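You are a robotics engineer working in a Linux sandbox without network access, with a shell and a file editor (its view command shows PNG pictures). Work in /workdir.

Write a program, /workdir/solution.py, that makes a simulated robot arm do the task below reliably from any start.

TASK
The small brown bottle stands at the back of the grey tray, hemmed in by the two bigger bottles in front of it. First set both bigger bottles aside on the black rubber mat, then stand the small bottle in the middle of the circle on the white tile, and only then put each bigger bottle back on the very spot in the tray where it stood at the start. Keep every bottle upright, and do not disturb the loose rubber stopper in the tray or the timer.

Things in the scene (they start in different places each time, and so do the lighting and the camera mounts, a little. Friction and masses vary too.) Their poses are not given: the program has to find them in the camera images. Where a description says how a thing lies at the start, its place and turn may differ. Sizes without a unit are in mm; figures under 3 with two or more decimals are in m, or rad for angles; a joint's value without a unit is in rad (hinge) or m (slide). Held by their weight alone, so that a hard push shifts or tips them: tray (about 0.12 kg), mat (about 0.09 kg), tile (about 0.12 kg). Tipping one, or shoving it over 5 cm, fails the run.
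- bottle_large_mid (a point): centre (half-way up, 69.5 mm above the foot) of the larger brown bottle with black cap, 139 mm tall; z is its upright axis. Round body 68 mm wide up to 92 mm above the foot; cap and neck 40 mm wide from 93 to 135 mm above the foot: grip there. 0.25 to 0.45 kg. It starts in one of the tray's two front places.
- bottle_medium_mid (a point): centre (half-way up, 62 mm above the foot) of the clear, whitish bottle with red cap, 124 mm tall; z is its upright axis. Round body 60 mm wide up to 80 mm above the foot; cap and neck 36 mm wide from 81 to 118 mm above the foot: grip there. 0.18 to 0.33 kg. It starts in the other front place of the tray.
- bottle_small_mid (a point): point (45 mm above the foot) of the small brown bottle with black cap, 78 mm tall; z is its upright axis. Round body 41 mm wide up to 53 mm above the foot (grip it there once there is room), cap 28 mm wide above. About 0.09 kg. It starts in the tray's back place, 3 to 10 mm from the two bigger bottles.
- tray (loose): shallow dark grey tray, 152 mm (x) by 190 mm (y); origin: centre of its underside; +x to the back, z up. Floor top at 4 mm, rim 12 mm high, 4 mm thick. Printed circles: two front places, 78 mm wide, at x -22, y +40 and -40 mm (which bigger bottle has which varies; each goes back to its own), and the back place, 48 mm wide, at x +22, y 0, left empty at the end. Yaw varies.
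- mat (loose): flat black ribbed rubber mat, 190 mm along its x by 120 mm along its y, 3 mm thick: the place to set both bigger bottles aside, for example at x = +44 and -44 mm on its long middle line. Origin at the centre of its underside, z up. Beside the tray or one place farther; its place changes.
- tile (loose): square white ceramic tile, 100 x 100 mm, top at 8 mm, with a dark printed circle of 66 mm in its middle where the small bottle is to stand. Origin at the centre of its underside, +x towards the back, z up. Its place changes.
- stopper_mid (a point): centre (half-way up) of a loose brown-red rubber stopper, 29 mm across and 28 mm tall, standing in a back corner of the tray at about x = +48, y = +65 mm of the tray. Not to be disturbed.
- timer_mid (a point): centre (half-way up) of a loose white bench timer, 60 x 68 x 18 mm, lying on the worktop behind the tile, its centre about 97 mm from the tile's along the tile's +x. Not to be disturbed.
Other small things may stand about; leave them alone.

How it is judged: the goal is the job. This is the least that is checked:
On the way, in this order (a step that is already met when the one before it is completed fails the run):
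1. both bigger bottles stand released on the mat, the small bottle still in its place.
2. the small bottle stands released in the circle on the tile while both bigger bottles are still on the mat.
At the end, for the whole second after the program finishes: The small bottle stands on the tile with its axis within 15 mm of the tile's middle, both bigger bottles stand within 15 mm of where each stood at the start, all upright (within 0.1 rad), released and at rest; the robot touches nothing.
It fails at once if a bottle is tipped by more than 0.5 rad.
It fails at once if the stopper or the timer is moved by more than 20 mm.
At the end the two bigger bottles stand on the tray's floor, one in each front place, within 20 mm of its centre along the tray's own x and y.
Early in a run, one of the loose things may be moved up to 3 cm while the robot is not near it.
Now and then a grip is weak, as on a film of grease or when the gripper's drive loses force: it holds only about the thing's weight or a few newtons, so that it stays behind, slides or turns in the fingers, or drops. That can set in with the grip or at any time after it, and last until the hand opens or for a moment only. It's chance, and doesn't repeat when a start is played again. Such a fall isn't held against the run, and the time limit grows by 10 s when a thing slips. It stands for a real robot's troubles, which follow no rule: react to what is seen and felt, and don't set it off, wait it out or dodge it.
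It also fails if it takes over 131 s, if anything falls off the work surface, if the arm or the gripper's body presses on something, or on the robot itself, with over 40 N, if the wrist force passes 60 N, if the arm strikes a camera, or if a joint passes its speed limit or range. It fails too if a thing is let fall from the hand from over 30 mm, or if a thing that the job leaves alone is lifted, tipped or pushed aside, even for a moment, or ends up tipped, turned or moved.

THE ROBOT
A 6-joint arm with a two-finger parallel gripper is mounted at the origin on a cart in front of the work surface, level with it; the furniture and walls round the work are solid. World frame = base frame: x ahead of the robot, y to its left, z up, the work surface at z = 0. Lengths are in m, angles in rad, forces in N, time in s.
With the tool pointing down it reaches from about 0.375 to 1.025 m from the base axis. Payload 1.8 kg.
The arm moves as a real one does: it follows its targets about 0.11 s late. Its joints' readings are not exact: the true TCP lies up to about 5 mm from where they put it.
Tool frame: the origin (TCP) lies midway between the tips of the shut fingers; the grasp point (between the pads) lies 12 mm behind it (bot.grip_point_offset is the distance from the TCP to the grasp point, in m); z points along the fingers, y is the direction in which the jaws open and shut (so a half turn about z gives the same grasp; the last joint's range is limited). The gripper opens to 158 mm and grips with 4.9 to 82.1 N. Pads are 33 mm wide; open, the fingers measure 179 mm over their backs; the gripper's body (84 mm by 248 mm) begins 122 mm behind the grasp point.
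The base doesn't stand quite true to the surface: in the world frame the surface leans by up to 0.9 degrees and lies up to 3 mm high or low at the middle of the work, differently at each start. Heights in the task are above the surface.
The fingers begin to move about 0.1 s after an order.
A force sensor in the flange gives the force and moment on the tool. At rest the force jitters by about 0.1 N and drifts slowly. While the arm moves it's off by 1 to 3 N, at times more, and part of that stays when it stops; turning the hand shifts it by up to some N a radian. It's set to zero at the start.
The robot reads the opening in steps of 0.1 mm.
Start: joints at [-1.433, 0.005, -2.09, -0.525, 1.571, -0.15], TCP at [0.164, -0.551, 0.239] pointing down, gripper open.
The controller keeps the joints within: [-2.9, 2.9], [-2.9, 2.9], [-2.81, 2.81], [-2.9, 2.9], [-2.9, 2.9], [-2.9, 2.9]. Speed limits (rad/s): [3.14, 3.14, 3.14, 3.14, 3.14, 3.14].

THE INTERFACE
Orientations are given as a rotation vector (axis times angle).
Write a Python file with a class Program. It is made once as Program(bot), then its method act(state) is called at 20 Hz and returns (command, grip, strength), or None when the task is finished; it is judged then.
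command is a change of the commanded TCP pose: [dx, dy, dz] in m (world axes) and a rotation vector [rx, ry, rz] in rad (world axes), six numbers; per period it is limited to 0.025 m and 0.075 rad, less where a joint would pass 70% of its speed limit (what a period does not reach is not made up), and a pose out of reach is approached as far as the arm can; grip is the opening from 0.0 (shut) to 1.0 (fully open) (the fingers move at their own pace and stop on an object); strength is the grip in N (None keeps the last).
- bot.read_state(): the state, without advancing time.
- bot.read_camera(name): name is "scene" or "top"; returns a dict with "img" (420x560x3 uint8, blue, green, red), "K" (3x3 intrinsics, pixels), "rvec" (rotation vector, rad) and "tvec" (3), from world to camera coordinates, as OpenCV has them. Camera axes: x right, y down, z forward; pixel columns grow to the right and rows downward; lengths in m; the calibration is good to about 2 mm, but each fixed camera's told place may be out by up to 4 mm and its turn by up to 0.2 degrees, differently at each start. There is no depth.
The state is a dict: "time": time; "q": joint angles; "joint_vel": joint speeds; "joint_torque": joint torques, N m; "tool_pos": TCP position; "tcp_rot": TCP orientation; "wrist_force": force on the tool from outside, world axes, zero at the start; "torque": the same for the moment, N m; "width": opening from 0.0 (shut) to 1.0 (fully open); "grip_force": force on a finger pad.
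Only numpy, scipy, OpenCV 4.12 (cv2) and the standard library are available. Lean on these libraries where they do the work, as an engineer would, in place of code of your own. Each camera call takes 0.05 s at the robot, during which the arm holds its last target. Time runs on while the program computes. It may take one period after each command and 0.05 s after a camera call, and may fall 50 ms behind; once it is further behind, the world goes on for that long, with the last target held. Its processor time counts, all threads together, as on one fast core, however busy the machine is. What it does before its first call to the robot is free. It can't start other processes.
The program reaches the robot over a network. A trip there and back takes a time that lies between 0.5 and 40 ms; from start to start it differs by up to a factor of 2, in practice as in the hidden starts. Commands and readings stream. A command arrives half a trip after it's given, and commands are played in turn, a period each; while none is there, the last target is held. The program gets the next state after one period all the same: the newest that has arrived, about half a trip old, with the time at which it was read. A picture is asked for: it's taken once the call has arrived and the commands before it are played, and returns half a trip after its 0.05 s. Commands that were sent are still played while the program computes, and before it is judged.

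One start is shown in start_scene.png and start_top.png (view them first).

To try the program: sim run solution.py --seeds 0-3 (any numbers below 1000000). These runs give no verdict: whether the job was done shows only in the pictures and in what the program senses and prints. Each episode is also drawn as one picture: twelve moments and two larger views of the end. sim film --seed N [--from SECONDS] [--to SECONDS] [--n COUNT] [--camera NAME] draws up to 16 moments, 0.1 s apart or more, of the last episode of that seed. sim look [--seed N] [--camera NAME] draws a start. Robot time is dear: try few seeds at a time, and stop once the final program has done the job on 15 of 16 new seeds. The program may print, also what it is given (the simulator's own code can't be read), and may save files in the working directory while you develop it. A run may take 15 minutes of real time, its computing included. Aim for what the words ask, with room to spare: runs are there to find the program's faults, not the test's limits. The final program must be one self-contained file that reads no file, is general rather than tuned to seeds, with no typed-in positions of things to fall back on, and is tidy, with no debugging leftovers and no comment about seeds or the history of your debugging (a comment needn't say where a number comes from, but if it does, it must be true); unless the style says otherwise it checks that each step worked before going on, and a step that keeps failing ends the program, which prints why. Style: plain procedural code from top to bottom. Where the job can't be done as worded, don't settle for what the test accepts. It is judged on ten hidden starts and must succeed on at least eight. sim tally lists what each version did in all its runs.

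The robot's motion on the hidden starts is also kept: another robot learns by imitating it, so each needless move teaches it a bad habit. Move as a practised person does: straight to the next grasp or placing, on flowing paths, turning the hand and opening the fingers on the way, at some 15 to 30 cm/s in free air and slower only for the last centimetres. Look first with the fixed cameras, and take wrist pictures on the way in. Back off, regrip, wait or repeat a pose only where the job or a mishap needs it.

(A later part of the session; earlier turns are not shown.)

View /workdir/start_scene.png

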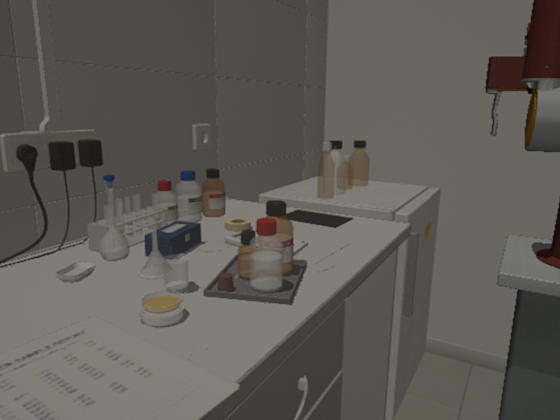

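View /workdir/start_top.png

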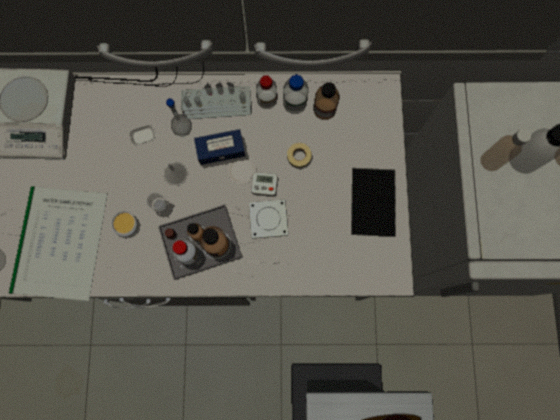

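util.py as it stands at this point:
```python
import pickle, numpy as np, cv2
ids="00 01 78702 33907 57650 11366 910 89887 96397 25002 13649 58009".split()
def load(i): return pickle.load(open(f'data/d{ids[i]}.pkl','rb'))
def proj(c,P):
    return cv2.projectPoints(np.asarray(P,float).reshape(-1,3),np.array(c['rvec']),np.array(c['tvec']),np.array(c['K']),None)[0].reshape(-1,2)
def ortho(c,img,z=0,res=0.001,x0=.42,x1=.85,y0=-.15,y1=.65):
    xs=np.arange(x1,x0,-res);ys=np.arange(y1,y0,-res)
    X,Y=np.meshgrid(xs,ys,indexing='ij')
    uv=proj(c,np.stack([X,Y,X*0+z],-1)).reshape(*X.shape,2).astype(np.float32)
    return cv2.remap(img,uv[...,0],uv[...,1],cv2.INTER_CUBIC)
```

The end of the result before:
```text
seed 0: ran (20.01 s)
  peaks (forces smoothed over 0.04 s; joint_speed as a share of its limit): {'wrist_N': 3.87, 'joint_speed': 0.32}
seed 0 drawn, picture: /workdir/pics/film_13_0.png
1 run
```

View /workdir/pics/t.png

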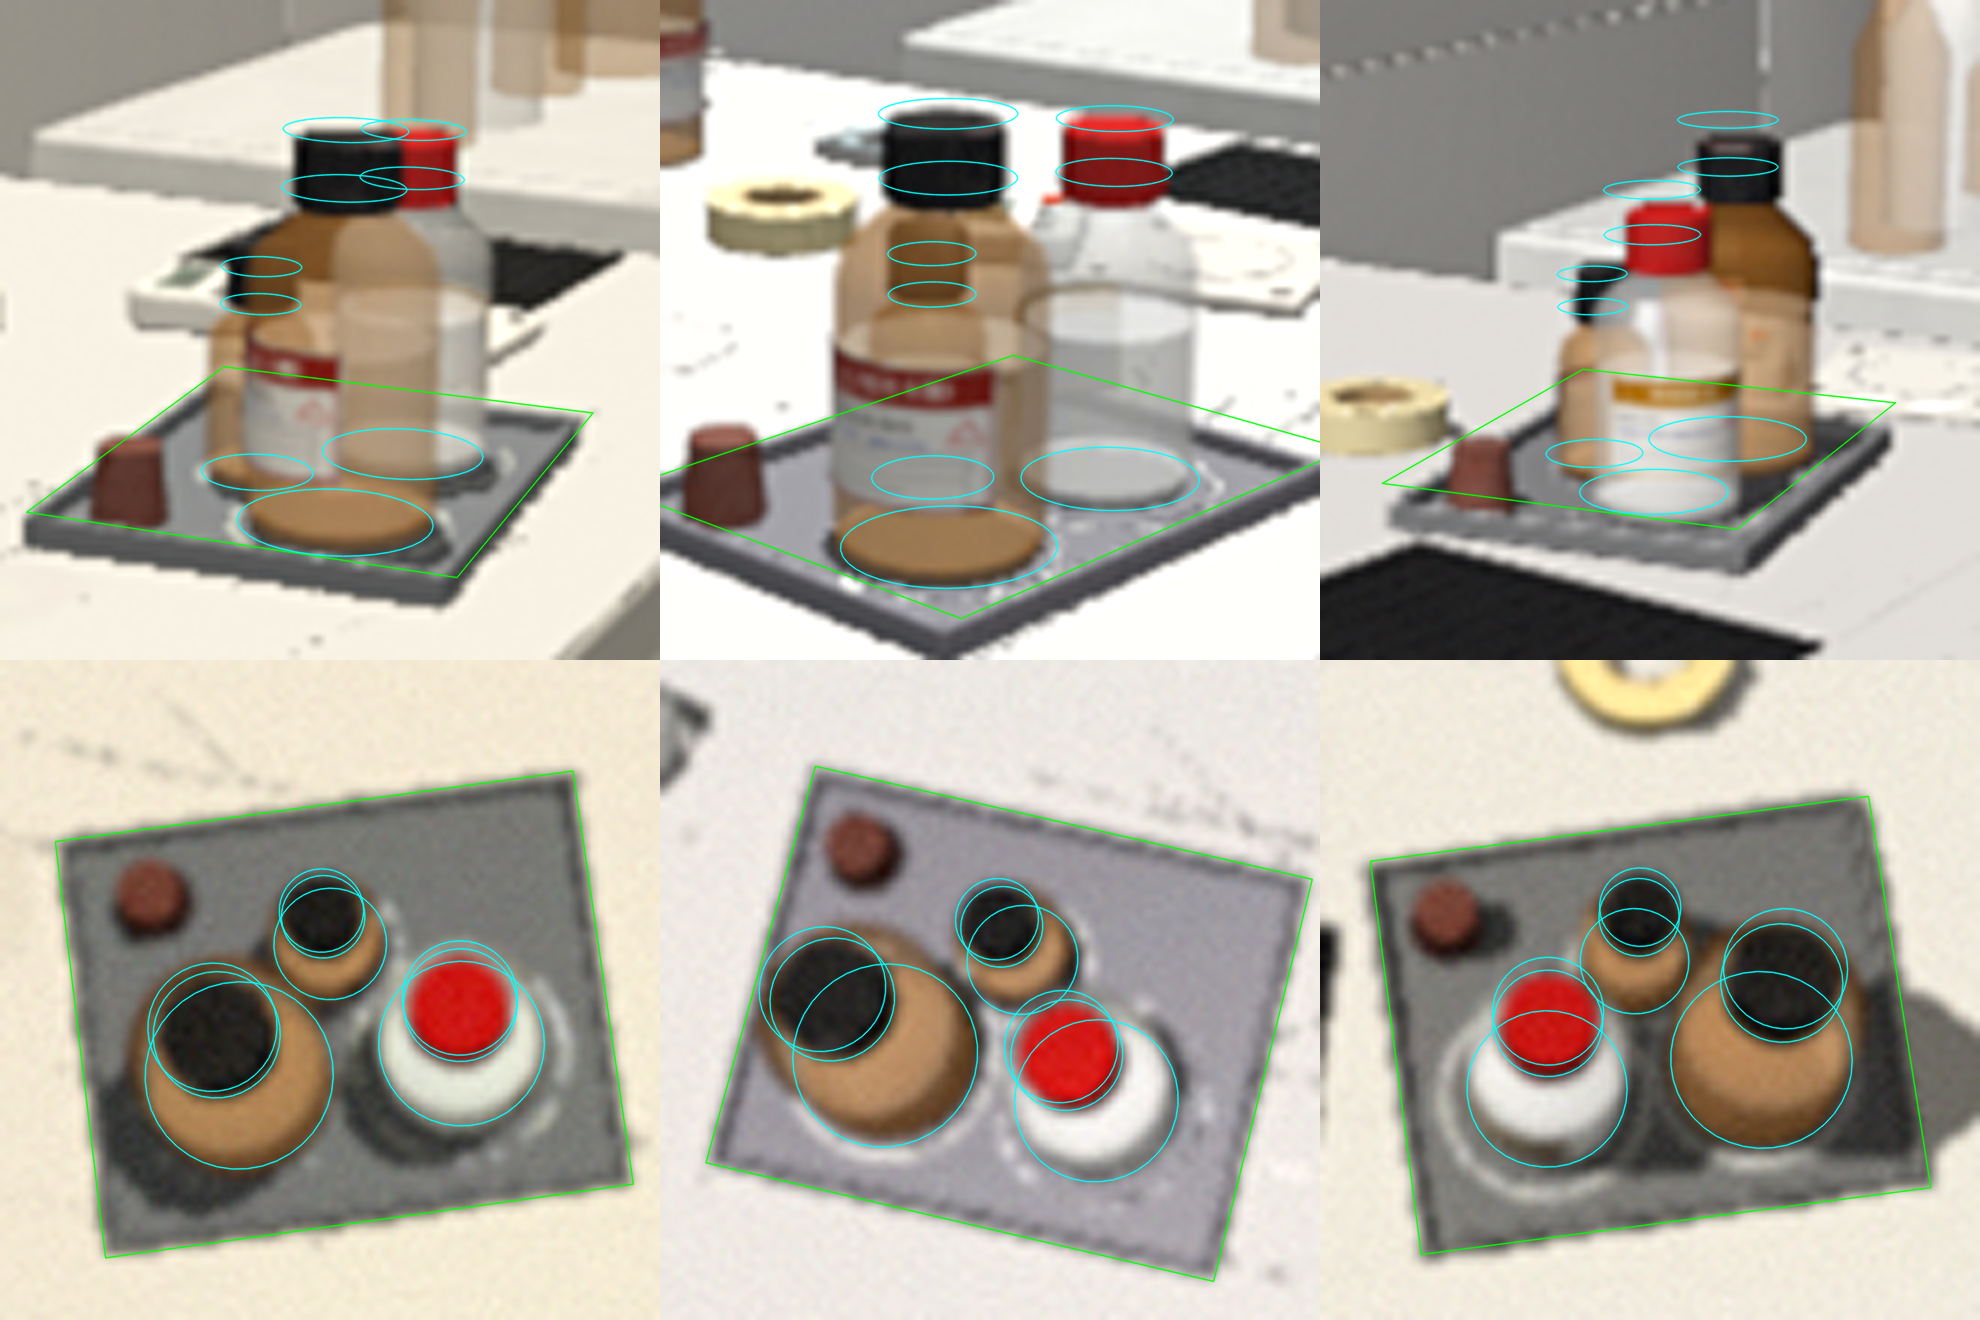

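View /workdir/pics/film_13_0.png

```bash
cd /workdir; python3 -c "import matplotlib; print(matplotlib.__version__)"; python3 -c "
from util import *
from scipy.spatial.transform import Rotation as Rot
np.set_printoptions(precision=1,suppress=True,linewidth=200)
log,pics=pickle.load(open('exp1.pkl','rb'))
for i,(st,p,r,g) in enumerate(log):
  if i<8 or i%4==0 or 165<i<180 or i>275: print(i,'%.2f'%st['time'],p*1000,(st['tool_pos']-p)*1000,(Rot.from_rotvec(st['tcp_rot'])*Rot.from_rotvec(r).inv()).as_rotvec()*1000,st['wrist_force'],st['torque']*100,g,'%.1f %.1f'%(st['width']*158,st['grip_force']))
T=[np.vstack([cv2.convertScaleAbs(t['img'][120:420,110:450],alpha=1.4),cv2.convertScaleAbs(s['img'][20:320,130:470],alpha=1.4)]) for _,t,s in pics]
cv2.imwrite('pics/t.png',cv2.resize(np.vstack([np.hstack(T[:4]),np.hstack(T[4:8])]),None,fx=1.45,fy=1.45,interpolation=cv2.INTER_CUBIC))
"
```

View /workdir/pics/t.png

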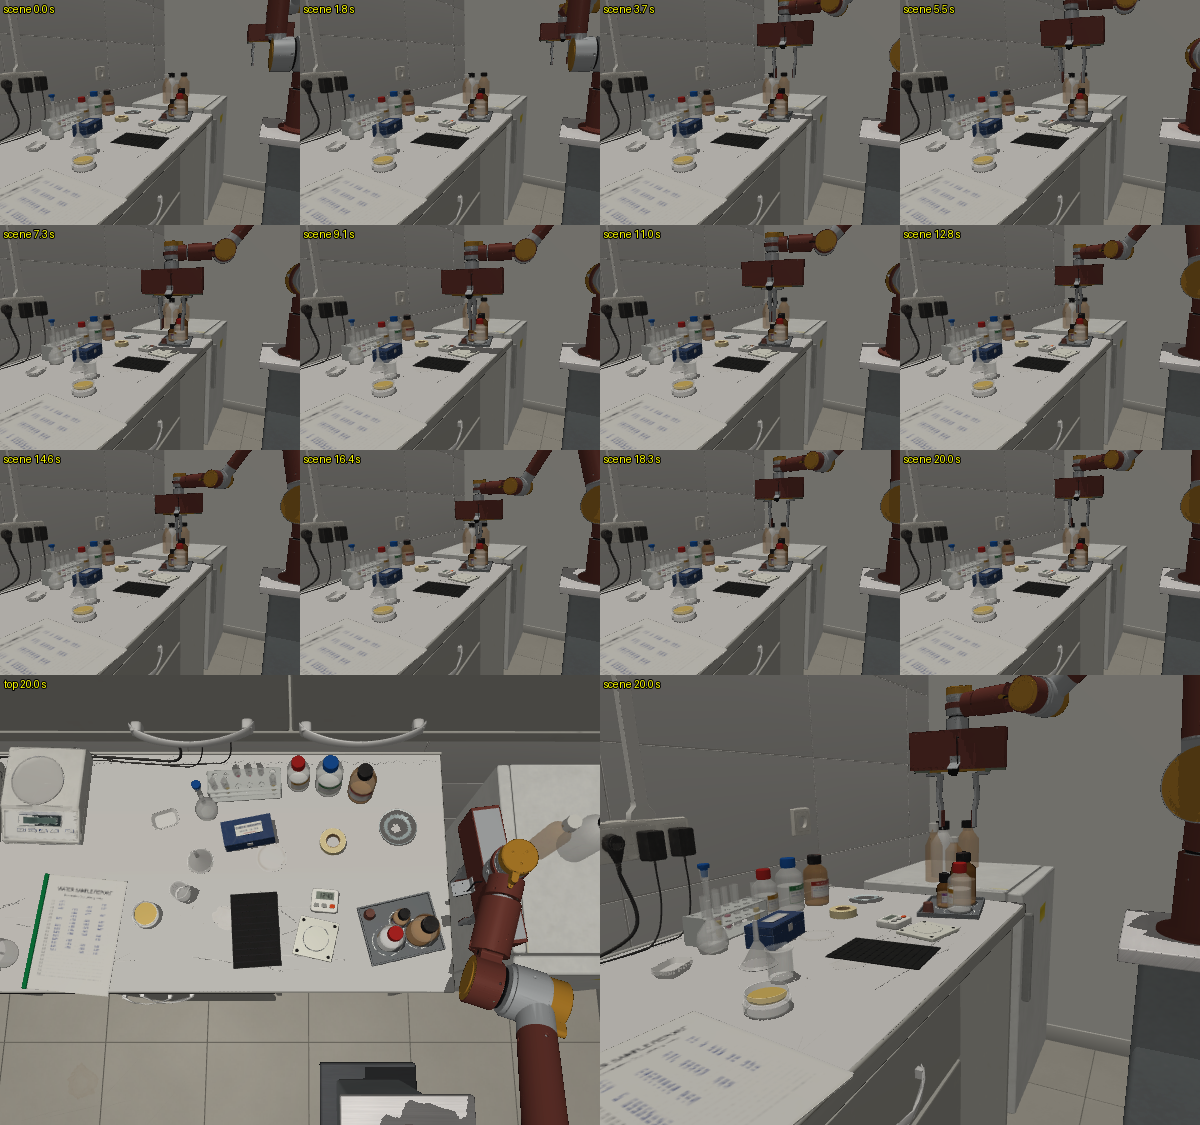

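```text
0 0.00 [ 162.9 -544.3  229.7] [0. 0. 0.] [-0.  0.  0.] [0. 0. 0.] [-0.  -0.1  0.1] 1.0 158.0 0.0
1 0.03 [ 162.9 -544.3  229.7] [-0.3  0.8 -1.1] [ 2.5  0.5 -0.2] [ 0.   0.4 -2.1] [ 5.   4.1 -2.1] 1.0 158.0 0.0
2 0.08 [ 162.9 -544.3  229.7] [-0.3  1.3 -1.7] [ 3.8  0.7 -0.2] [-0.8  0.4 -2.6] [9.8 3.7 0.5] 1.0 158.0 0.0
3 0.13 [ 162.9 -544.3  229.7] [-0.   0.3 -0.4] [ 0.8  0.1 -0.1] [-0.4 -0.  -1. ] [-0.2  1.3  0.9] 1.0 158.0 0.0
4 0.18 [ 162.9 -544.3  229.7] [-0.1 -0.  -0. ] [-0.   0.1 -0.1] [-1.   0.5  0.5] [ 1.7  5.  -0.1] 1.0 158.0 0.0
5 0.23 [ 162.9 -544.3  229.7] [-0.2  0.9 -1.2] [ 2.7  0.5 -0.2] [-1.4  0.3 -3. ] [ 5.9  8.5 -1.1] 1.0 158.0 0.0
6 0.28 [ 162.9 -544.3  229.7] [-0.2  1.1 -1.4] [ 3.2  0.5 -0.1] [-0.5 -0.1 -2.9] [ 6.9  4.3 -1.8] 1.0 158.0 0.0
7 0.33 [ 162.9 -544.3  229.7] [-0.1  0.3 -0.4] [ 0.8  0.2 -0.1] [-1.  -0.3 -0.8] [-0.1  3.6 -1.6] 1.0 158.0 0.0
8 0.38 [ 162.9 -544.3  229.7] [-0.1  0.2 -0.2] [ 0.5  0.2 -0.1] [-0.7 -0.1 -0.5] [2.  3.  0.2] 1.0 158.0 0.0
12 0.58 [ 162.9 -544.3  229.7] [-0.1  0.3 -0.5] [ 1.   0.2 -0.1] [-0.9  0.5 -1.7] [ 3.9  4.  -1. ] 1.0 158.0 0.0
16 0.78 [ 162.9 -544.3  229.7] [-0.1  0.4 -0.6] [ 1.3  0.2 -0.1] [-0.7  1.3 -1.3] [ 6.3  4.1 -0. ] 1.0 158.0 0.0
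20 0.98 [ 162.9 -544.3  229.7] [-0.2  0.5 -0.7] [ 1.5  0.3 -0.1] [ 0.   0.5 -1.5] [ 4.3  1.  -0.7] 0.5 158.0 0.0
24 1.18 [ 165.4 -543.3  229.5] [-2.6 -0.5 -0.5] [1.6 0.3 0.8] [-0.   0.6 -1.6] [6.  1.4 0.4] 0.5 147.8 0.0
28 1.38 [ 176.  -538.9  228.6] [-11.8  -5.3   1. ] [0.2 0.4 0.6] [-0.7  1.2 -2.8] [6.2 6.8 0.7] 0.5 91.1 0.0
32 1.58 [ 199.1 -528.5  226.8] [-22.3 -15.4   8. ] [-13.   -1.2   4.6] [-0.6  1.  -1.6] [7.2 8.7 0.9] 0.5 79.2 0.0
36 1.78 [ 238.  -508.4  224.1] [-35.3 -28.5  14.3] [-23.   -3.    9.8] [-2.6  0.2 -0.6] [ 3.  11.1  0.8] 0.5 79.0 0.0
40 1.98 [ 294.3 -472.7  220.3] [-51.4 -42.7  14.7] [-21.1  -3.1  13.3] [-1.  -0.7 -2. ] [ 2.3 11.9  1.2] 0.5 79.0 0.0
44 2.18 [ 364.8 -413.5  215.9] [-64.3 -65.1  15.5] [-20.6  -4.2  15.7] [-1.8 -0.4 -1.7] [-2.9 10.   1.1] 0.5 79.0 0.0
48 2.38 [ 437.6 -325.6  211.1] [-66.5 -92.8  16.1] [-19.6  -5.3  18.1] [-0.2 -0.6 -2.7] [ 4.4 -0.5 -0.6] 0.5 79.0 0.0
52 2.58 [ 493.8 -217.2  206.1] [ -59.4 -123.5   16.9] [-18.8  -5.6  19.3] [ 0.9  0.2 -1.7] [ 7.  -7.1  0.8] 0.5 79.0 0.0
56 2.78 [ 522.3 -110.   201.5] [ -42.8 -141.    17.6] [-18.1  -5.6  18.5] [ 2.6 -0.1 -3.7] [ 5.5 -4.7  0.6] 0.5 79.0 0.0
60 2.98 [528.2 -23.4 197.4] [ -24.3 -130.6   17.7] [-17.1  -5.8  16.7] [ 0.9 -0.4 -1.3] [14.  -3.6 -1.3] 0.5 79.0 0.0
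64 3.18 [523.5  36.7 194.1] [ -14.5 -105.2   17. ] [-16.1  -5.6  14.9] [ 0.7  0.4 -2.3] [20.2 -1.2 -0.2] 0.5 79.0 0.0
68 3.38 [516.8  73.6 191.8] [-12.9 -82.8  16.1] [-16.2  -5.1  11.4] [ 0.8  1.1 -2.1] [19.9 -1.5  1.1] 0.5 79.0 0.0
72 3.58 [512.1  92.6 190.5] [-15.  -65.6  15.2] [-16.4  -4.9   7.4] [ 0.8  0.7 -1.8] [18.4  2.6  0.1] 0.5 79.0 0.0
76 3.78 [510.2  99.3 190. ] [-18.9 -54.6  12.9] [-18.2  -2.1   3.2] [ 0.6  0.  -1.5] [14.8  3.  -1.7] 0.5 79.0 0.0
80 3.98 [510.1 100.1 190. ] [-21.3 -49.8  11.4] [-19.2  -0.2   0.3] [ 0.3  0.6 -1.5] [13.3  2.9 -0.6] 0.5 79.0 0.0
84 4.34 [510.1 115.5 190. ] [-21.8 -64.1  10.9] [-19.9   0.5  -1.4] [ 0.3 -0.6 -2.5] [ 3.8  0.3 -0.4] 0.5 79.0 0.0
88 4.54 [510.1 161.  190. ] [-23.8 -91.8  10.7] [-20.3   0.3  -2.3] [ 0.6 -0.3 -1.9] [-4.4  4.5 -0.1] 0.5 79.0 0.0
92 4.74 [510.1 214.7 190. ] [-24.3 -99.6  10.5] [-19.9   1.   -1.3] [ 0.9 -1.3 -1.7] [ 4.1  0.6 -1.5] 0.5 79.0 0.0
96 4.94 [510.1 245.9 190. ] [-24.4 -78.6  10.4] [-19.5   1.2   1. ] [ 0.8  1.2 -1.3] [19.5  2.5 -0.6] 0.5 79.0 0.0
100 5.14 [510.1 249.9 190. ] [-24.2 -53.   10.3] [-19.6   1.5   2.3] [-0.1  0.6 -3.2] [21.9  2.7  0.1] 0.5 79.0 0.0
104 5.34 [510.1 249.9 190. ] [-22.7 -49.4  10.6] [-20.3   0.9  -0. ] [ 0.7  0.2 -2. ] [12.   0.5 -0.4] 0.5 79.0 0.0
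108 5.54 [510.1 249.9 190. ] [-22.2 -49.2  10.8] [-20.2   0.7  -0.2] [ 0.8 -0.3 -2.2] [8.5 2.  0.2] 0.5 79.0 0.0
112 5.74 [510.1 249.9 190. ] [-22.  -49.2  10.8] [-20.2   0.7  -0.2] [ 0.9 -0.  -1.9] [10.8 -0.3 -1.7] 0.5 79.0 0.0
116 6.11 [510.1 249.9 189.2] [-21.9 -49.2  11.6] [-20.2   0.6  -0.3] [ 0.6 -0.  -1.9] [10.9  0.6  0. ] 0.5 79.0 0.0
120 6.31 [510.1 249.9 174.8] [-20.6 -48.7  25.8] [-19.   -2.2  -0.2] [-0.3  0.2 -1.7] [12.   8.  -0.4] 0.5 79.0 0.0
124 6.51 [510.1 249.9 143.5] [-18.7 -48.1  43.1] [-18.   -5.9  -0.2] [-0.8 -0.  -1.5] [12.3  5.  -0.9] 0.5 79.0 0.0
128 6.71 [510.1 249.9 112.2] [-19.3 -48.4  42. ] [-18.8  -3.1  -0.3] [ 1.6  0.4 -1. ] [10.7 -2.2 -0.9] 0.5 79.0 0.0
132 6.91 [510.1 249.9  97.8] [-20.3 -48.7  24.9] [-19.6   0.5  -0.4] [-0.   0.7 -1.9] [10.7  1.5  1.3] 0.5 79.0 0.0
136 7.11 [510.1 249.9  97. ] [-20.9 -48.8  11.9] [-19.7   1.2  -0.3] [ 0.1  0.9 -2.1] [12.5  4.  -0.2] 0.5 79.0 0.0
140 7.31 [510.1 249.9  97. ] [-20.8 -48.8  11.5] [-19.3  -1.1  -0.3] [ 1.3  0.1 -2. ] [ 9.9 -1.2  0.4] 0.5 79.0 0.0
144 7.51 [510.1 249.9  97. ] [-21.6 -48.8  10.9] [-19.2   0.3  -0.2] [ 1.1  0.3 -2. ] [ 9.1 -1.7 -0.2] 0.5 79.0 0.0
148 7.71 [510.1 249.9  97. ] [-21.8 -48.8  10.8] [-19.2   0.6  -0.2] [ 1.3  0.5 -1.9] [11.8 -0.7  1.6] 0.5 79.0 0.0
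152 8.07 [510.1 249.9  97. ] [-21.9 -48.9  10.8] [-19.3   0.7  -0.2] [ 1.6  0.6 -1.8] [10.5 -2.6  0.6] 0 79.0 0.0
156 8.27 [510.1 249.9  97. ] [-21.9 -48.9  10.7] [-19.2   0.8  -0.2] [ 1.6  0.9 -1.8] [12.1 -2.5  1.4] 0 41.6 0.0
160 8.47 [510.1 249.9  97. ] [-21.9 -48.9  10.7] [-19.3   0.8  -0.2] [ 1.4  0.5 -1.6] [10.9 -2.6  1.1] 0 1.5 0.0
164 8.67 [510.1 249.9  97. ] [-21.9 -48.9  10.7] [-19.2   0.8  -0.2] [ 1.5  0.3 -1.8] [11.2 -0.5  0.1] 0 0.4 0.0
166 8.77 [510.1 249.9  97. ] [-21.9 -48.9  10.7] [-19.2   0.8  -0.2] [ 1.5  0.5 -1.8] [10.3 -3.4  1.3] 0 0.4 0.0
167 8.82 [510.1 249.9  97. ] [-21.9 -48.8  10.7] [-19.3   0.8  -0.2] [ 1.3  0.6 -2. ] [10.6 -2.2  0.7] 0 0.4 0.0
168 8.87 [510.1 249.9  97. ] [-21.9 -48.9  10.7] [-19.3   0.8  -0.2] [ 1.5  0.6 -1.8] [11.7 -2.2  1.1] 0 0.4 0.0
169 8.92 [510.1 249.9  97. ] [-21.9 -48.9  10.7] [-19.2   0.8  -0.3] [ 1.4  0.5 -1.8] [10.  -1.3  0.7] 0 0.4 0.0
170 8.97 [510.1 249.9  97. ] [-21.9 -48.9  10.7] [-19.3   0.8  -0.3] [ 1.4  0.4 -1.6] [10.3 -1.   1.1] 0 0.4 0.0
171 9.02 [510.1 249.9  97. ] [-21.9 -48.9  10.7] [-19.2   0.8  -0.2] [ 1.6  0.6 -1.6] [11.1 -3.3 -0.6] 0 0.4 0.0
172 9.07 [510.1 249.9  97. ] [-21.9 -48.9  10.7] [-19.2   0.8  -0.3] [ 1.5  0.4 -1.9] [ 9.9 -3.6 -0. ] 0 0.4 0.0
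173 9.12 [510.1 249.9  97. ] [-21.9 -48.9  10.7] [-19.3   0.8  -0.2] [ 1.5  0.3 -1.9] [11.3 -1.3  0. ] 0 0.4 0.0
174 9.17 [510.1 249.9  97. ] [-21.9 -48.8  10.7] [-19.2   0.8  -0.2] [ 1.4  0.5 -1.7] [11.5 -0.2  0.9] 0 0.4 0.0
175 9.22 [510.1 249.9  97.2] [-21.9 -48.9  10.6] [-19.3   0.8  -0.2] [ 1.4  0.3 -1.6] [10.6  0.1  0.3] 0 0.4 0.0
176 9.43 [510.1 249.9  98.1] [-21.9 -48.9   9.7] [-19.3   0.8  -0.3] [ 1.6  0.3 -1.7] [11.  -1.2  0.5] 0 0.4 0.0
177 9.48 [510.1 249.9 100.1] [-21.9 -48.9   7.6] [-19.3   0.8  -0.2] [ 1.6  0.5 -1.7] [11.  -1.1  0.7] 0 0.4 0.0
178 9.53 [510.1 249.9 103.3] [-21.9 -48.9   4.4] [-19.3   0.9  -0.3] [ 1.7  0.3 -1.9] [11.1 -0.8  1.6] 0 0.4 0.0
179 9.58 [510.1 249.9 107.4] [-21.9 -48.9   0.3] [-19.2   0.8  -0.3] [ 1.5  0.4 -1.8] [11.9 -3.3  0.7] 0 0.4 0.0
180 9.63 [510.1 249.9 112. ] [-22.2 -49.   -3.9] [-19.3   1.   -0.4] [ 1.9  0.5 -2.4] [12.9 -5.3 -0.6] 0 0.4 0.0
184 9.83 [510.1 249.9 125.9] [-24.5 -49.6  -4.8] [-20.5   5.1  -0.3] [ 0.8  0.4 -2.1] [ 9.3 -0.   0.1] 0 0.4 0.0
188 10.03 [510.1 249.9 127. ] [-21.4 -48.6  10.4] [-18.4  -2.2  -0.1] [ 0.3  1.3 -2. ] [13.4  4.3  0.1] 0 0.4 0.0
192 10.23 [510.1 249.9 127. ] [-22.6 -49.1  10.4] [-19.5   1.6  -0.2] [ 0.7 -0.  -2.2] [ 8.7  0.5 -0. ] 0 0.4 0.0
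196 10.43 [510.1 249.9 127. ] [-22.  -48.9  10.9] [-19.2   0.6  -0.2] [ 1.  0. -2.] [10.1  0.2  1.4] 0 0.4 0.0
200 10.79 [510.6 241.3 127. ] [-22.5 -40.2  10.9] [-19.2   0.6  -0.3] [ 0.7  0.3 -1.8] [10.5  0.9  1.8] 0 0.4 0.0
204 10.99 [513.2 202.3 127. ] [-22.4  -8.9  12.9] [-17.7  -2.8   5.5] [ 1.5  2.1 -1.3] [25.9 -8.2  0.8] 0 0.4 0.0
208 11.19 [516.8 147.6 127. ] [-25.5   4.8  11.3] [-18.8   3.5   4.7] [-0.5  2.  -2.2] [19.1  1.5 -0.8] 0 0.4 0.0
212 11.39 [519.4 108.7 127. ] [-24.8 -10.3  11. ] [-19.2   5.2   2.5] [ 0.9 -0.6 -2.1] [3.1 0.7 0.7] 0 0.4 0.0
216 11.59 [520. 100. 127.] [-22.6 -39.   11.2] [-19.1   4.3   0.4] [ 0.3 -0.3 -1. ] [-0.9 -2.5  2.1] 0 0.4 0.0
220 11.79 [524.3  91.5 127. ] [-26.4 -39.3  10.9] [-18.3   2.3   0.7] [ 1.1  0.5 -2.5] [12.5 -0.7  0.5] 0 0.4 0.0
224 11.99 [543.8  53.7 127. ] [-43.  -11.8  10.6] [-17.9   2.    3.2] [-0.5  2.4 -2.4] [30.1 15.   1.2] 0 0.4 0.0
228 12.19 [571.2   0.3 127. ] [-49.    1.9  11. ] [-19.2   0.9   1.8] [ 0.6  0.6 -1.7] [18.1  4.3  1.1] 0 0.4 0.0
232 12.39 [590.7 -37.5 127. ] [-39.8 -13.5  11.9] [-21.5  -4.4  -0.7] [ 0.3  0.5 -3. ] [ 5.2 -0.9 -0.3] 0 0.4 0.0
236 12.59 [595. -46. 127.] [-25.7 -41.9  11.5] [-22.1  -3.4  -2.5] [ 0.8 -0.3 -2. ] [-1.4 -4.1 -0.5] 0 0.4 0.0
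240 12.79 [595. -46. 127.] [-22.3 -48.9  10.8] [-20.5  -0.1  -0.4] [ 1.1  1.1 -1.8] [12.4  0.5  1.4] 0 0.4 0.0
244 12.99 [595. -46. 127.] [-22.1 -48.8  11. ] [-20.3   0.3   0.3] [ 1.1  0.2 -1.4] [11.9 -1.2  0.7] 0 0.4 0.0
248 13.19 [595. -46. 127.] [-21.9 -48.9  11.1] [-20.3   0.2   0.3] [ 1.1  0.5 -1.3] [11.5  0.6 -0.5] 0 0.4 0.0
252 13.39 [595. -46. 126.] [-22.  -49.   11.8] [-20.2   0.8   0.2] [ 0.6 -0.1 -1.5] [7.9 2.1 0.6] 0 0.4 0.0
256 13.76 [595. -46. 122.] [-22.1 -48.7  14.5] [-19.1   2.6   0.2] [ 1.   0.3 -1.8] [11.  -2.1  0.6] 0 0.4 0.0
260 13.96 [595. -46. 118.] [-20.5 -49.3  15.9] [-19.8   0.7   0.2] [-0.7  0.3 -0.6] [9.8 0.3 0.5] 0 0.4 0.0
264 14.16 [595. -46. 114.] [-21.4 -49.   15. ] [-19.6   1.1   0.2] [ 0.6  0.5 -1.7] [12.3  2.7 -0.7] 0 0.4 0.0
268 14.36 [595. -46. 110.] [-21.7 -49.2  14.7] [-19.4   0.7  -0.5] [ 0.7  0.  -1.7] [ 8.8 -0.7 -1.3] 0 0.4 0.0
272 14.56 [595. -46. 106.] [-21.9 -49.2  14.6] [-19.2   0.7  -0.6] [ 0.3 -0.3 -1.8] [ 8.6  3.3 -1.4] 0 0.4 0.0
276 14.76 [595. -46. 102.] [-21.9 -49.1  14.6] [-19.3   0.7  -0.5] [ 0.7  0.2 -2. ] [11.   0.5  0.4] 0 0.4 0.0
277 14.81 [595. -46. 101.] [-21.9 -49.1  14.6] [-19.3   0.6  -0.5] [ 1.1  0.4 -0.9] [9.9 0.1 0.7] 0 0.4 0.0
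278 14.86 [595. -46. 100.] [-21.9 -49.2  14.6] [-19.3   0.7  -0.6] [ 0.4 -0.1 -1.6] [9.  0.4 0.5] 0 0.4 0.0
279 14.91 [595. -46.  99.] [-21.9 -49.1  14.6] [-19.3   0.6  -0.5] [ 0.5 -0.2 -1.9] [ 9.2  0.7 -0.4] 0 0.4 0.0
280 14.96 [595. -46.  98.] [-21.9 -49.2  14.6] [-19.3   0.6  -0.6] [ 0.5  0.7 -1.5] [12.5 -0.6  1.9] 0 0.4 0.0
281 15.01 [595. -46.  97.] [-21.9 -49.2  14.6] [-19.4   0.5  -0.5] [ 0.2  0.4 -1.5] [13.4  2.2  0.7] 0 0.4 0.0
282 15.06 [595. -46.  96.] [-21.9 -49.1  14.5] [-19.3   0.6  -0.5] [ 0.3  0.3 -1.3] [ 9.8 -0.4  0.6] 0 0.4 0.0
283 15.11 [595. -46.  95.] [-21.9 -49.2  14.6] [-19.4   0.6  -0.5] [ 0.3  0.3 -1.2] [ 9.8  2.7 -0.1] 0 0.4 0.0
284 15.16 [595. -46.  94.] [-21.9 -49.1  14.6] [-19.3   0.6  -0.5] [-0.  -0.1 -1.8] [ 7.8  2.  -1.7] 0 0.4 0.0
285 15.21 [595. -46.  93.] [-21.9 -49.1  14.6] [-19.3   0.7  -0.5] [ 0.5 -0.2 -1. ] [9.3 0.4 0.3] 0 0.4 0.0
286 15.26 [595. -46.  92.] [-21.9 -49.1  14.6] [-19.3   0.6  -0.6] [ 0.5 -0.  -1.6] [8.6 1.3 0.6] 0 0.4 0.0
287 15.31 [595. -46.  91.] [-21.9 -49.1  14.6] [-19.3   0.6  -0.5] [ 0.7 -0.2 -1.7] [ 9.4 -1.2 -1.8] 0 0.4 0.0
288 15.36 [595. -46.  90.] [-21.9 -49.2  14.6] [-19.4   0.6  -0.5] [ 0.7 -0.2 -2. ] [9.8 2.7 0.9] 0 0.4 0.0
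289 15.41 [595. -46.  89.] [-21.9 -49.1  14.6] [-19.3   0.6  -0.5] [ 0.4 -0.1 -1.7] [ 9.9  2.9 -0.6] 0 0.4 0.0
290 15.46 [595. -46.  88.] [-21.9 -49.1  14.6] [-19.3   0.6  -0.5] [ 0.5  0.6 -1.3] [10.   3.5 -0.2] 0 0.4 0.0
291 15.51 [595. -46.  87.] [-21.9 -49.1  14.6] [-19.3   0.6  -0.5] [ 0.4 -0.  -1.7] [10.5  1.1 -0.7] 0 0.4 0.0
292 15.56 [595. -46.  86.] [-21.9 -49.1  14.5] [-19.3   0.7  -0.5] [ 0.7 -0.7 -1.7] [10.2  1.4 -1.4] 0 0.4 0.0
293 15.61 [595. -46.  85.] [-21.9 -49.1  14.5] [-19.3   0.6  -0.5] [ 1.1  0.3 -1.4] [10.7 -1.3  0.4] 0 0.4 0.0
294 15.66 [595. -46.  84.] [-21.9 -49.1  14.6] [-19.3   0.6  -0.5] [ 1.9  0.4 -2.4] [11.8 -1.9  1. ] 0 0.4 0.0
295 15.71 [595. -46.  83.] [-21.9 -49.2  14.6] [-19.3   0.6  -0.5] [ 1.7  0.9 -0.9] [13.2 -1.9  0.2] 0 0.4 0.0
296 15.76 [595. -46.  82.] [-21.9 -49.1  14.6] [-19.3   0.6  -0.5] [ 1.6  0.7 -1.7] [12.2 -1.1 -0.5] 0 0.4 0.0
297 15.81 [595. -46.  81.] [-21.9 -49.1  14.6] [-19.3   0.6  -0.5] [ 0.4  0.1 -1.8] [10.2  2.   0.5] 0 0.4 0.0
298 15.86 [595. -46.  80.] [-21.9 -49.1  14.6] [-19.3   0.6  -0.5] [ 0.1  0.5 -1.6] [11.2  2.   0.3] 0 0.4 0.0
299 15.91 [595. -46.  79.] [-21.9 -49.2  14.6] [-19.3   0.6  -0.6] [ 0.2  1.2 -1.8] [12.3  1.9 -0.5] 0 0.4 0.0
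300 15.96 [595. -46.  78.] [-21.9 -49.1  14.6] [-19.3   0.6  -0.5] [ 0.8  0.7 -1.6] [14.2  1.3  1.1] 0 0.4 0.0
301 16.01 [595. -46.  77.] [-21.9 -49.1  14.6] [-19.3   0.6  -0.5] [ 0.4  0.7 -1. ] [12.2  1.1 -0.3] 0 0.4 0.0
302 16.06 [595. -46.  77.] [-21.9 -49.1  13.6] [-19.3   0.6  -0.5] [ 1.   0.2 -1.7] [10.6  1.5  1. ] 0 0.4 0.0
303 16.11 [595. -46.  77.] [-21.9 -49.2  12.6] [-19.3   0.6  -0.6] [ 0.4  0.3 -1.5] [9.8 0.3 1.1] 0 0.4 0.0
304 16.16 [595. -46.  77.] [-21.9 -49.1  11.6] [-19.2   0.8  -0.5] [ 0.7  0.4 -2. ] [11.2 -0.8 -0.2] 0 0.4 0.0
305 16.21 [595. -46.  77.] [-22.2 -49.1  10.7] [-19.    1.6  -0.5] [ 0.5 -0.1 -2.1] [11.2  1.5 -1.2] 0 0.4 0.0
306 16.26 [595. -46.  77.] [-22.3 -49.   10.5] [-19.    1.7  -0.5] [ 0.5  0.4 -1.4] [11.2  1.8 -0.9] 0 0.4 0.0
307 16.31 [595. -46.  77.] [-22.  -49.   10.7] [-19.1   1.   -0.4] [ 0.2 -0.1 -1.3] [11.   0.9  1.2] 0 0.4 0.0
308 16.36 [595. -46.  77.] [-21.9 -49.2  10.9] [-19.4   0.4  -0.6] [ 0.2  0.1 -0.8] [10.4 -0.4  0.1] 0 0.4 0.0
309 16.41 [595. -46.  77.] [-22.  -49.1  10.7] [-19.3   0.7  -0.5] [ 0.1  0.1 -1.4] [9.6 1.2 0.7] 0 0.4 0.0
310 16.46 [595. -46.  77.] [-22.  -49.1  10.7] [-19.2   0.8  -0.5] [ 0.5  0.2 -1.6] [12.2  3.5  0.6] 0 0.4 0.0
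311 16.51 [595. -46.  77.] [-21.9 -49.1  10.8] [-19.3   0.6  -0.5] [ 0.8  0.6 -1.8] [10.8  1.  -0.8] 0 0.4 0.0
312 16.56 [595. -46.  77.] [-21.9 -49.1  10.9] [-19.4   0.4  -0.5] [ 0.8  0.1 -1.6] [10.3 -1.8  0. ] 0.5 0.4 0.0
313 16.77 [595. -46.  77.] [-21.9 -49.1  10.8] [-19.3   0.5  -0.5] [ 0.5  0.5 -2. ] [11.7  1.2 -0.4] 0.5 0.4 0.0
314 16.82 [595. -46.  77.] [-22.  -49.1  10.7] [-19.3   0.8  -0.5] [ 0.7  0.4 -2.2] [11.8  2.   1.4] 0.5 0.4 0.0
315 16.88 [595. -46.  77.] [-22.  -49.1  10.7] [-19.3   0.7  -0.5] [ 0.8  0.5 -2. ] [ 9.6  1.5 -0.1] 0.5 1.5 0.0
316 16.93 [595. -46.  77.] [-21.9 -49.1  10.8] [-19.3   0.5  -0.5] [ 1.   0.1 -1.9] [10.4  3.4 -0.8] 0.5 10.6 0.0
317 16.98 [595. -46.  77.] [-22.  -49.1  10.7] [-19.2   0.7  -0.5] [ 0.6  0.  -1.9] [ 9.9  2.3 -1.2] 0.5 23.5 0.0
318 17.02 [595. -46.  77.] [-22.  -49.1  10.7] [-19.3   0.7  -0.5] [ 0.6 -0.1 -1.9] [ 9.5  2.7 -1.6] 0.5 37.8 0.0
319 17.07 [595. -46.  77.] [-21.9 -49.1  10.7] [-19.3   0.6  -0.6] [ 0.8  0.5 -1.7] [10.3  1.6  1.1] 0.5 52.5 0.0
320 17.12 [595. -46.  77.] [-21.9 -49.1  10.8] [-19.3   0.5  -0.5] [ 0.9 -0.  -1.6] [ 9.7 -1.2  0.6] 0.5 67.3 0.0
321 17.18 [595. -46.  77.] [-21.9 -49.1  10.8] [-19.3   0.6  -0.5] [ 0.8  0.2 -1.8] [ 9.9  0.7 -0.2] 0.5 75.0 0.0
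322 17.23 [595. -46.  77.] [-22.  -49.1  10.7] [-19.3   0.7  -0.5] [ 0.8 -0.1 -1.9] [ 9.7  0.3 -0.4] 0.5 77.6 0.0
323 17.27 [595. -46.  77.] [-21.9 -49.1  10.8] [-19.3   0.5  -0.5] [ 1.   0.1 -2. ] [ 9.6 -0.3 -0.1] 0.5 78.5 0.0
324 17.32 [595. -46.  77.] [-21.9 -49.1  10.8] [-19.3   0.6  -0.6] [ 0.9 -0.  -2.3] [10.4  1.3 -1.2] 0.5 78.9 0.0
325 17.38 [595. -46.  77.] [-21.9 -49.1  10.8] [-19.3   0.6  -0.5] [ 1.  -0.3 -2.1] [ 9.3  0.8 -0.6] 0.5 78.9 0.0
326 17.43 [595. -46.  77.] [-22.  -49.1  10.7] [-19.3   0.7  -0.5] [ 0.8 -0.3 -2. ] [ 9.8  1.8 -0.5] 0.5 79.0 0.0
327 17.48 [595.  -46.   77.3] [-21.9 -49.1  10.5] [-19.3   0.6  -0.5] [ 0.7 -0.1 -2.1] [ 8.4 -0.3 -1.5] 0.5 79.0 0.0
328 17.52 [595.  -46.   78.8] [-21.9 -49.1   8.9] [-19.3   0.6  -0.5] [ 0.5 -0.4 -2. ] [ 7.7  2.2 -0.5] 0.5 79.0 0.0
329 17.57 [595.  -46.   82.5] [-22.  -49.1   5.2] [-19.3   0.7  -0.5] [ 0.4 -0.6 -2.4] [ 7.1  3.  -0.9] 0.5 79.0 0.0
330 17.62 [595.  -46.   88.7] [-21.9 -49.1  -0.9] [-19.3   0.6  -0.5] [ 0.6 -0.5 -2.5] [ 9.   1.7 -0.3] 0.5 79.0 0.0
331 17.68 [595.  -46.   97.3] [-22.  -49.1  -9.6] [-19.3   0.6  -0.5] [ 0.8 -0.6 -2.9] [ 9.1 -1.7 -0.9] 0.5 79.0 0.0
332 17.73 [595.  -46.  108.1] [-23.  -48.9 -19.8] [-18.5   3.1  -0.8] [ 0.9  0.4 -3.7] [ 9.5 -9.2  1. ] 0.5 79.0 0.0
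333 17.77 [595.  -46.  120.4] [-25.7 -48.2 -29.9] [-17.    8.7  -0.8] [ 0.2  0.4 -4.2] [9.2 4.5 0.4] 0.5 79.0 0.0
334 17.82 [595.  -46.  133.5] [-27.3 -47.3 -37.7] [-15.3  12.3  -0.3] [ 0.2  1.  -4.3] [19.2  8.6  0.3] 0.5 79.0 0.0
335 17.88 [595.  -46.  146.6] [-27.2 -47.6 -41.8] [-15.7  12.   -0.5] [ 0.8  1.  -4.7] [13.5  3.5  0.2] 0.5 79.0 0.0
336 17.93 [595.  -46.  158.9] [-26.2 -48.1 -42.6] [-16.7   9.9  -0.8] [ 0.8  0.2 -2.4] [ 3.4 -2.2 -1.1] 0.5 79.0 0.0
337 17.98 [595.  -46.  169.7] [-25.4 -47.9 -40.5] [-16.9   7.8  -0.3] [-0.3  0.9 -1.7] [11.1 -0.2 -1.5] 0.5 79.0 0.0
338 18.02 [595.  -46.  178.3] [-24.8 -48.2 -35.8] [-17.5   6.1  -0.4] [ 0.3  0.2 -2.3] [11.7 -0.9  1.4] 0.5 79.0 0.0
339 18.07 [595.  -46.  184.5] [-24.2 -48.5 -28.8] [-18.3   4.4  -0.6] [ 0.7  0.8 -1.3] [9.  1.1 0.6] 0.5 79.0 0.0
340 18.12 [595.  -46.  188.2] [-23.5 -48.5 -20.1] [-18.7   2.4  -0.3] [ 0.4  0.6 -1.3] [13.2 -1.1  0.7] 0.5 79.0 0.0
341 18.18 [595.  -46.  189.7] [-23.  -48.6 -10.9] [-19.3   0.5  -0.3] [ 0.4  0.1 -1.2] [13.   0.5 -1.5] 0.5 79.0 0.0
342 18.23 [595. -46. 190.] [-22.7 -48.9  -2.6] [-19.9  -0.8  -0.5] [ 0.4 -1.1 -0.3] [6.1 1.9 0. ] 0.5 79.0 0.0
343 18.27 [595. -46. 190.] [-22.5 -48.8   3.3] [-19.9  -1.5  -0.4] [ 1.4  0.1 -0.4] [11.1 -3.3  1. ] 0.5 79.0 0.0
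344 18.32 [595. -46. 190.] [-22.7 -48.7   6.7] [-19.6  -0.7  -0.3] [ 0.8 -0.4 -0.2] [8.  1.2 0.3] 0.5 79.0 0.0
345 18.38 [595. -46. 190.] [-23.2 -48.7   7.9] [-19.2   1.2  -0.5] [ 0.5  0.3 -0.6] [9.  0.3 0.2] 0.5 79.0 0.0
346 18.43 [595. -46. 190.] [-23.6 -48.6   7.9] [-18.5   3.2  -0.5] [ 0.4  0.1 -1.2] [ 9.1  3.2 -2. ] 0.5 79.0 0.0
347 18.48 [595. -46. 190.] [-23.9 -48.4   7.7] [-18.    4.6  -0.4] [ 1.1  0.2 -1.7] [12.1 -1.4 -0.8] 0.5 79.0 0.0
Traceback (most recent call last):
  File "<string>", line 1, in <module>
    import matplotlib; print(matplotlib.__version__)
    ^^^^^^^^^^^^^^^^^
ModuleNotFoundError: No module named 'matplotlib'
```

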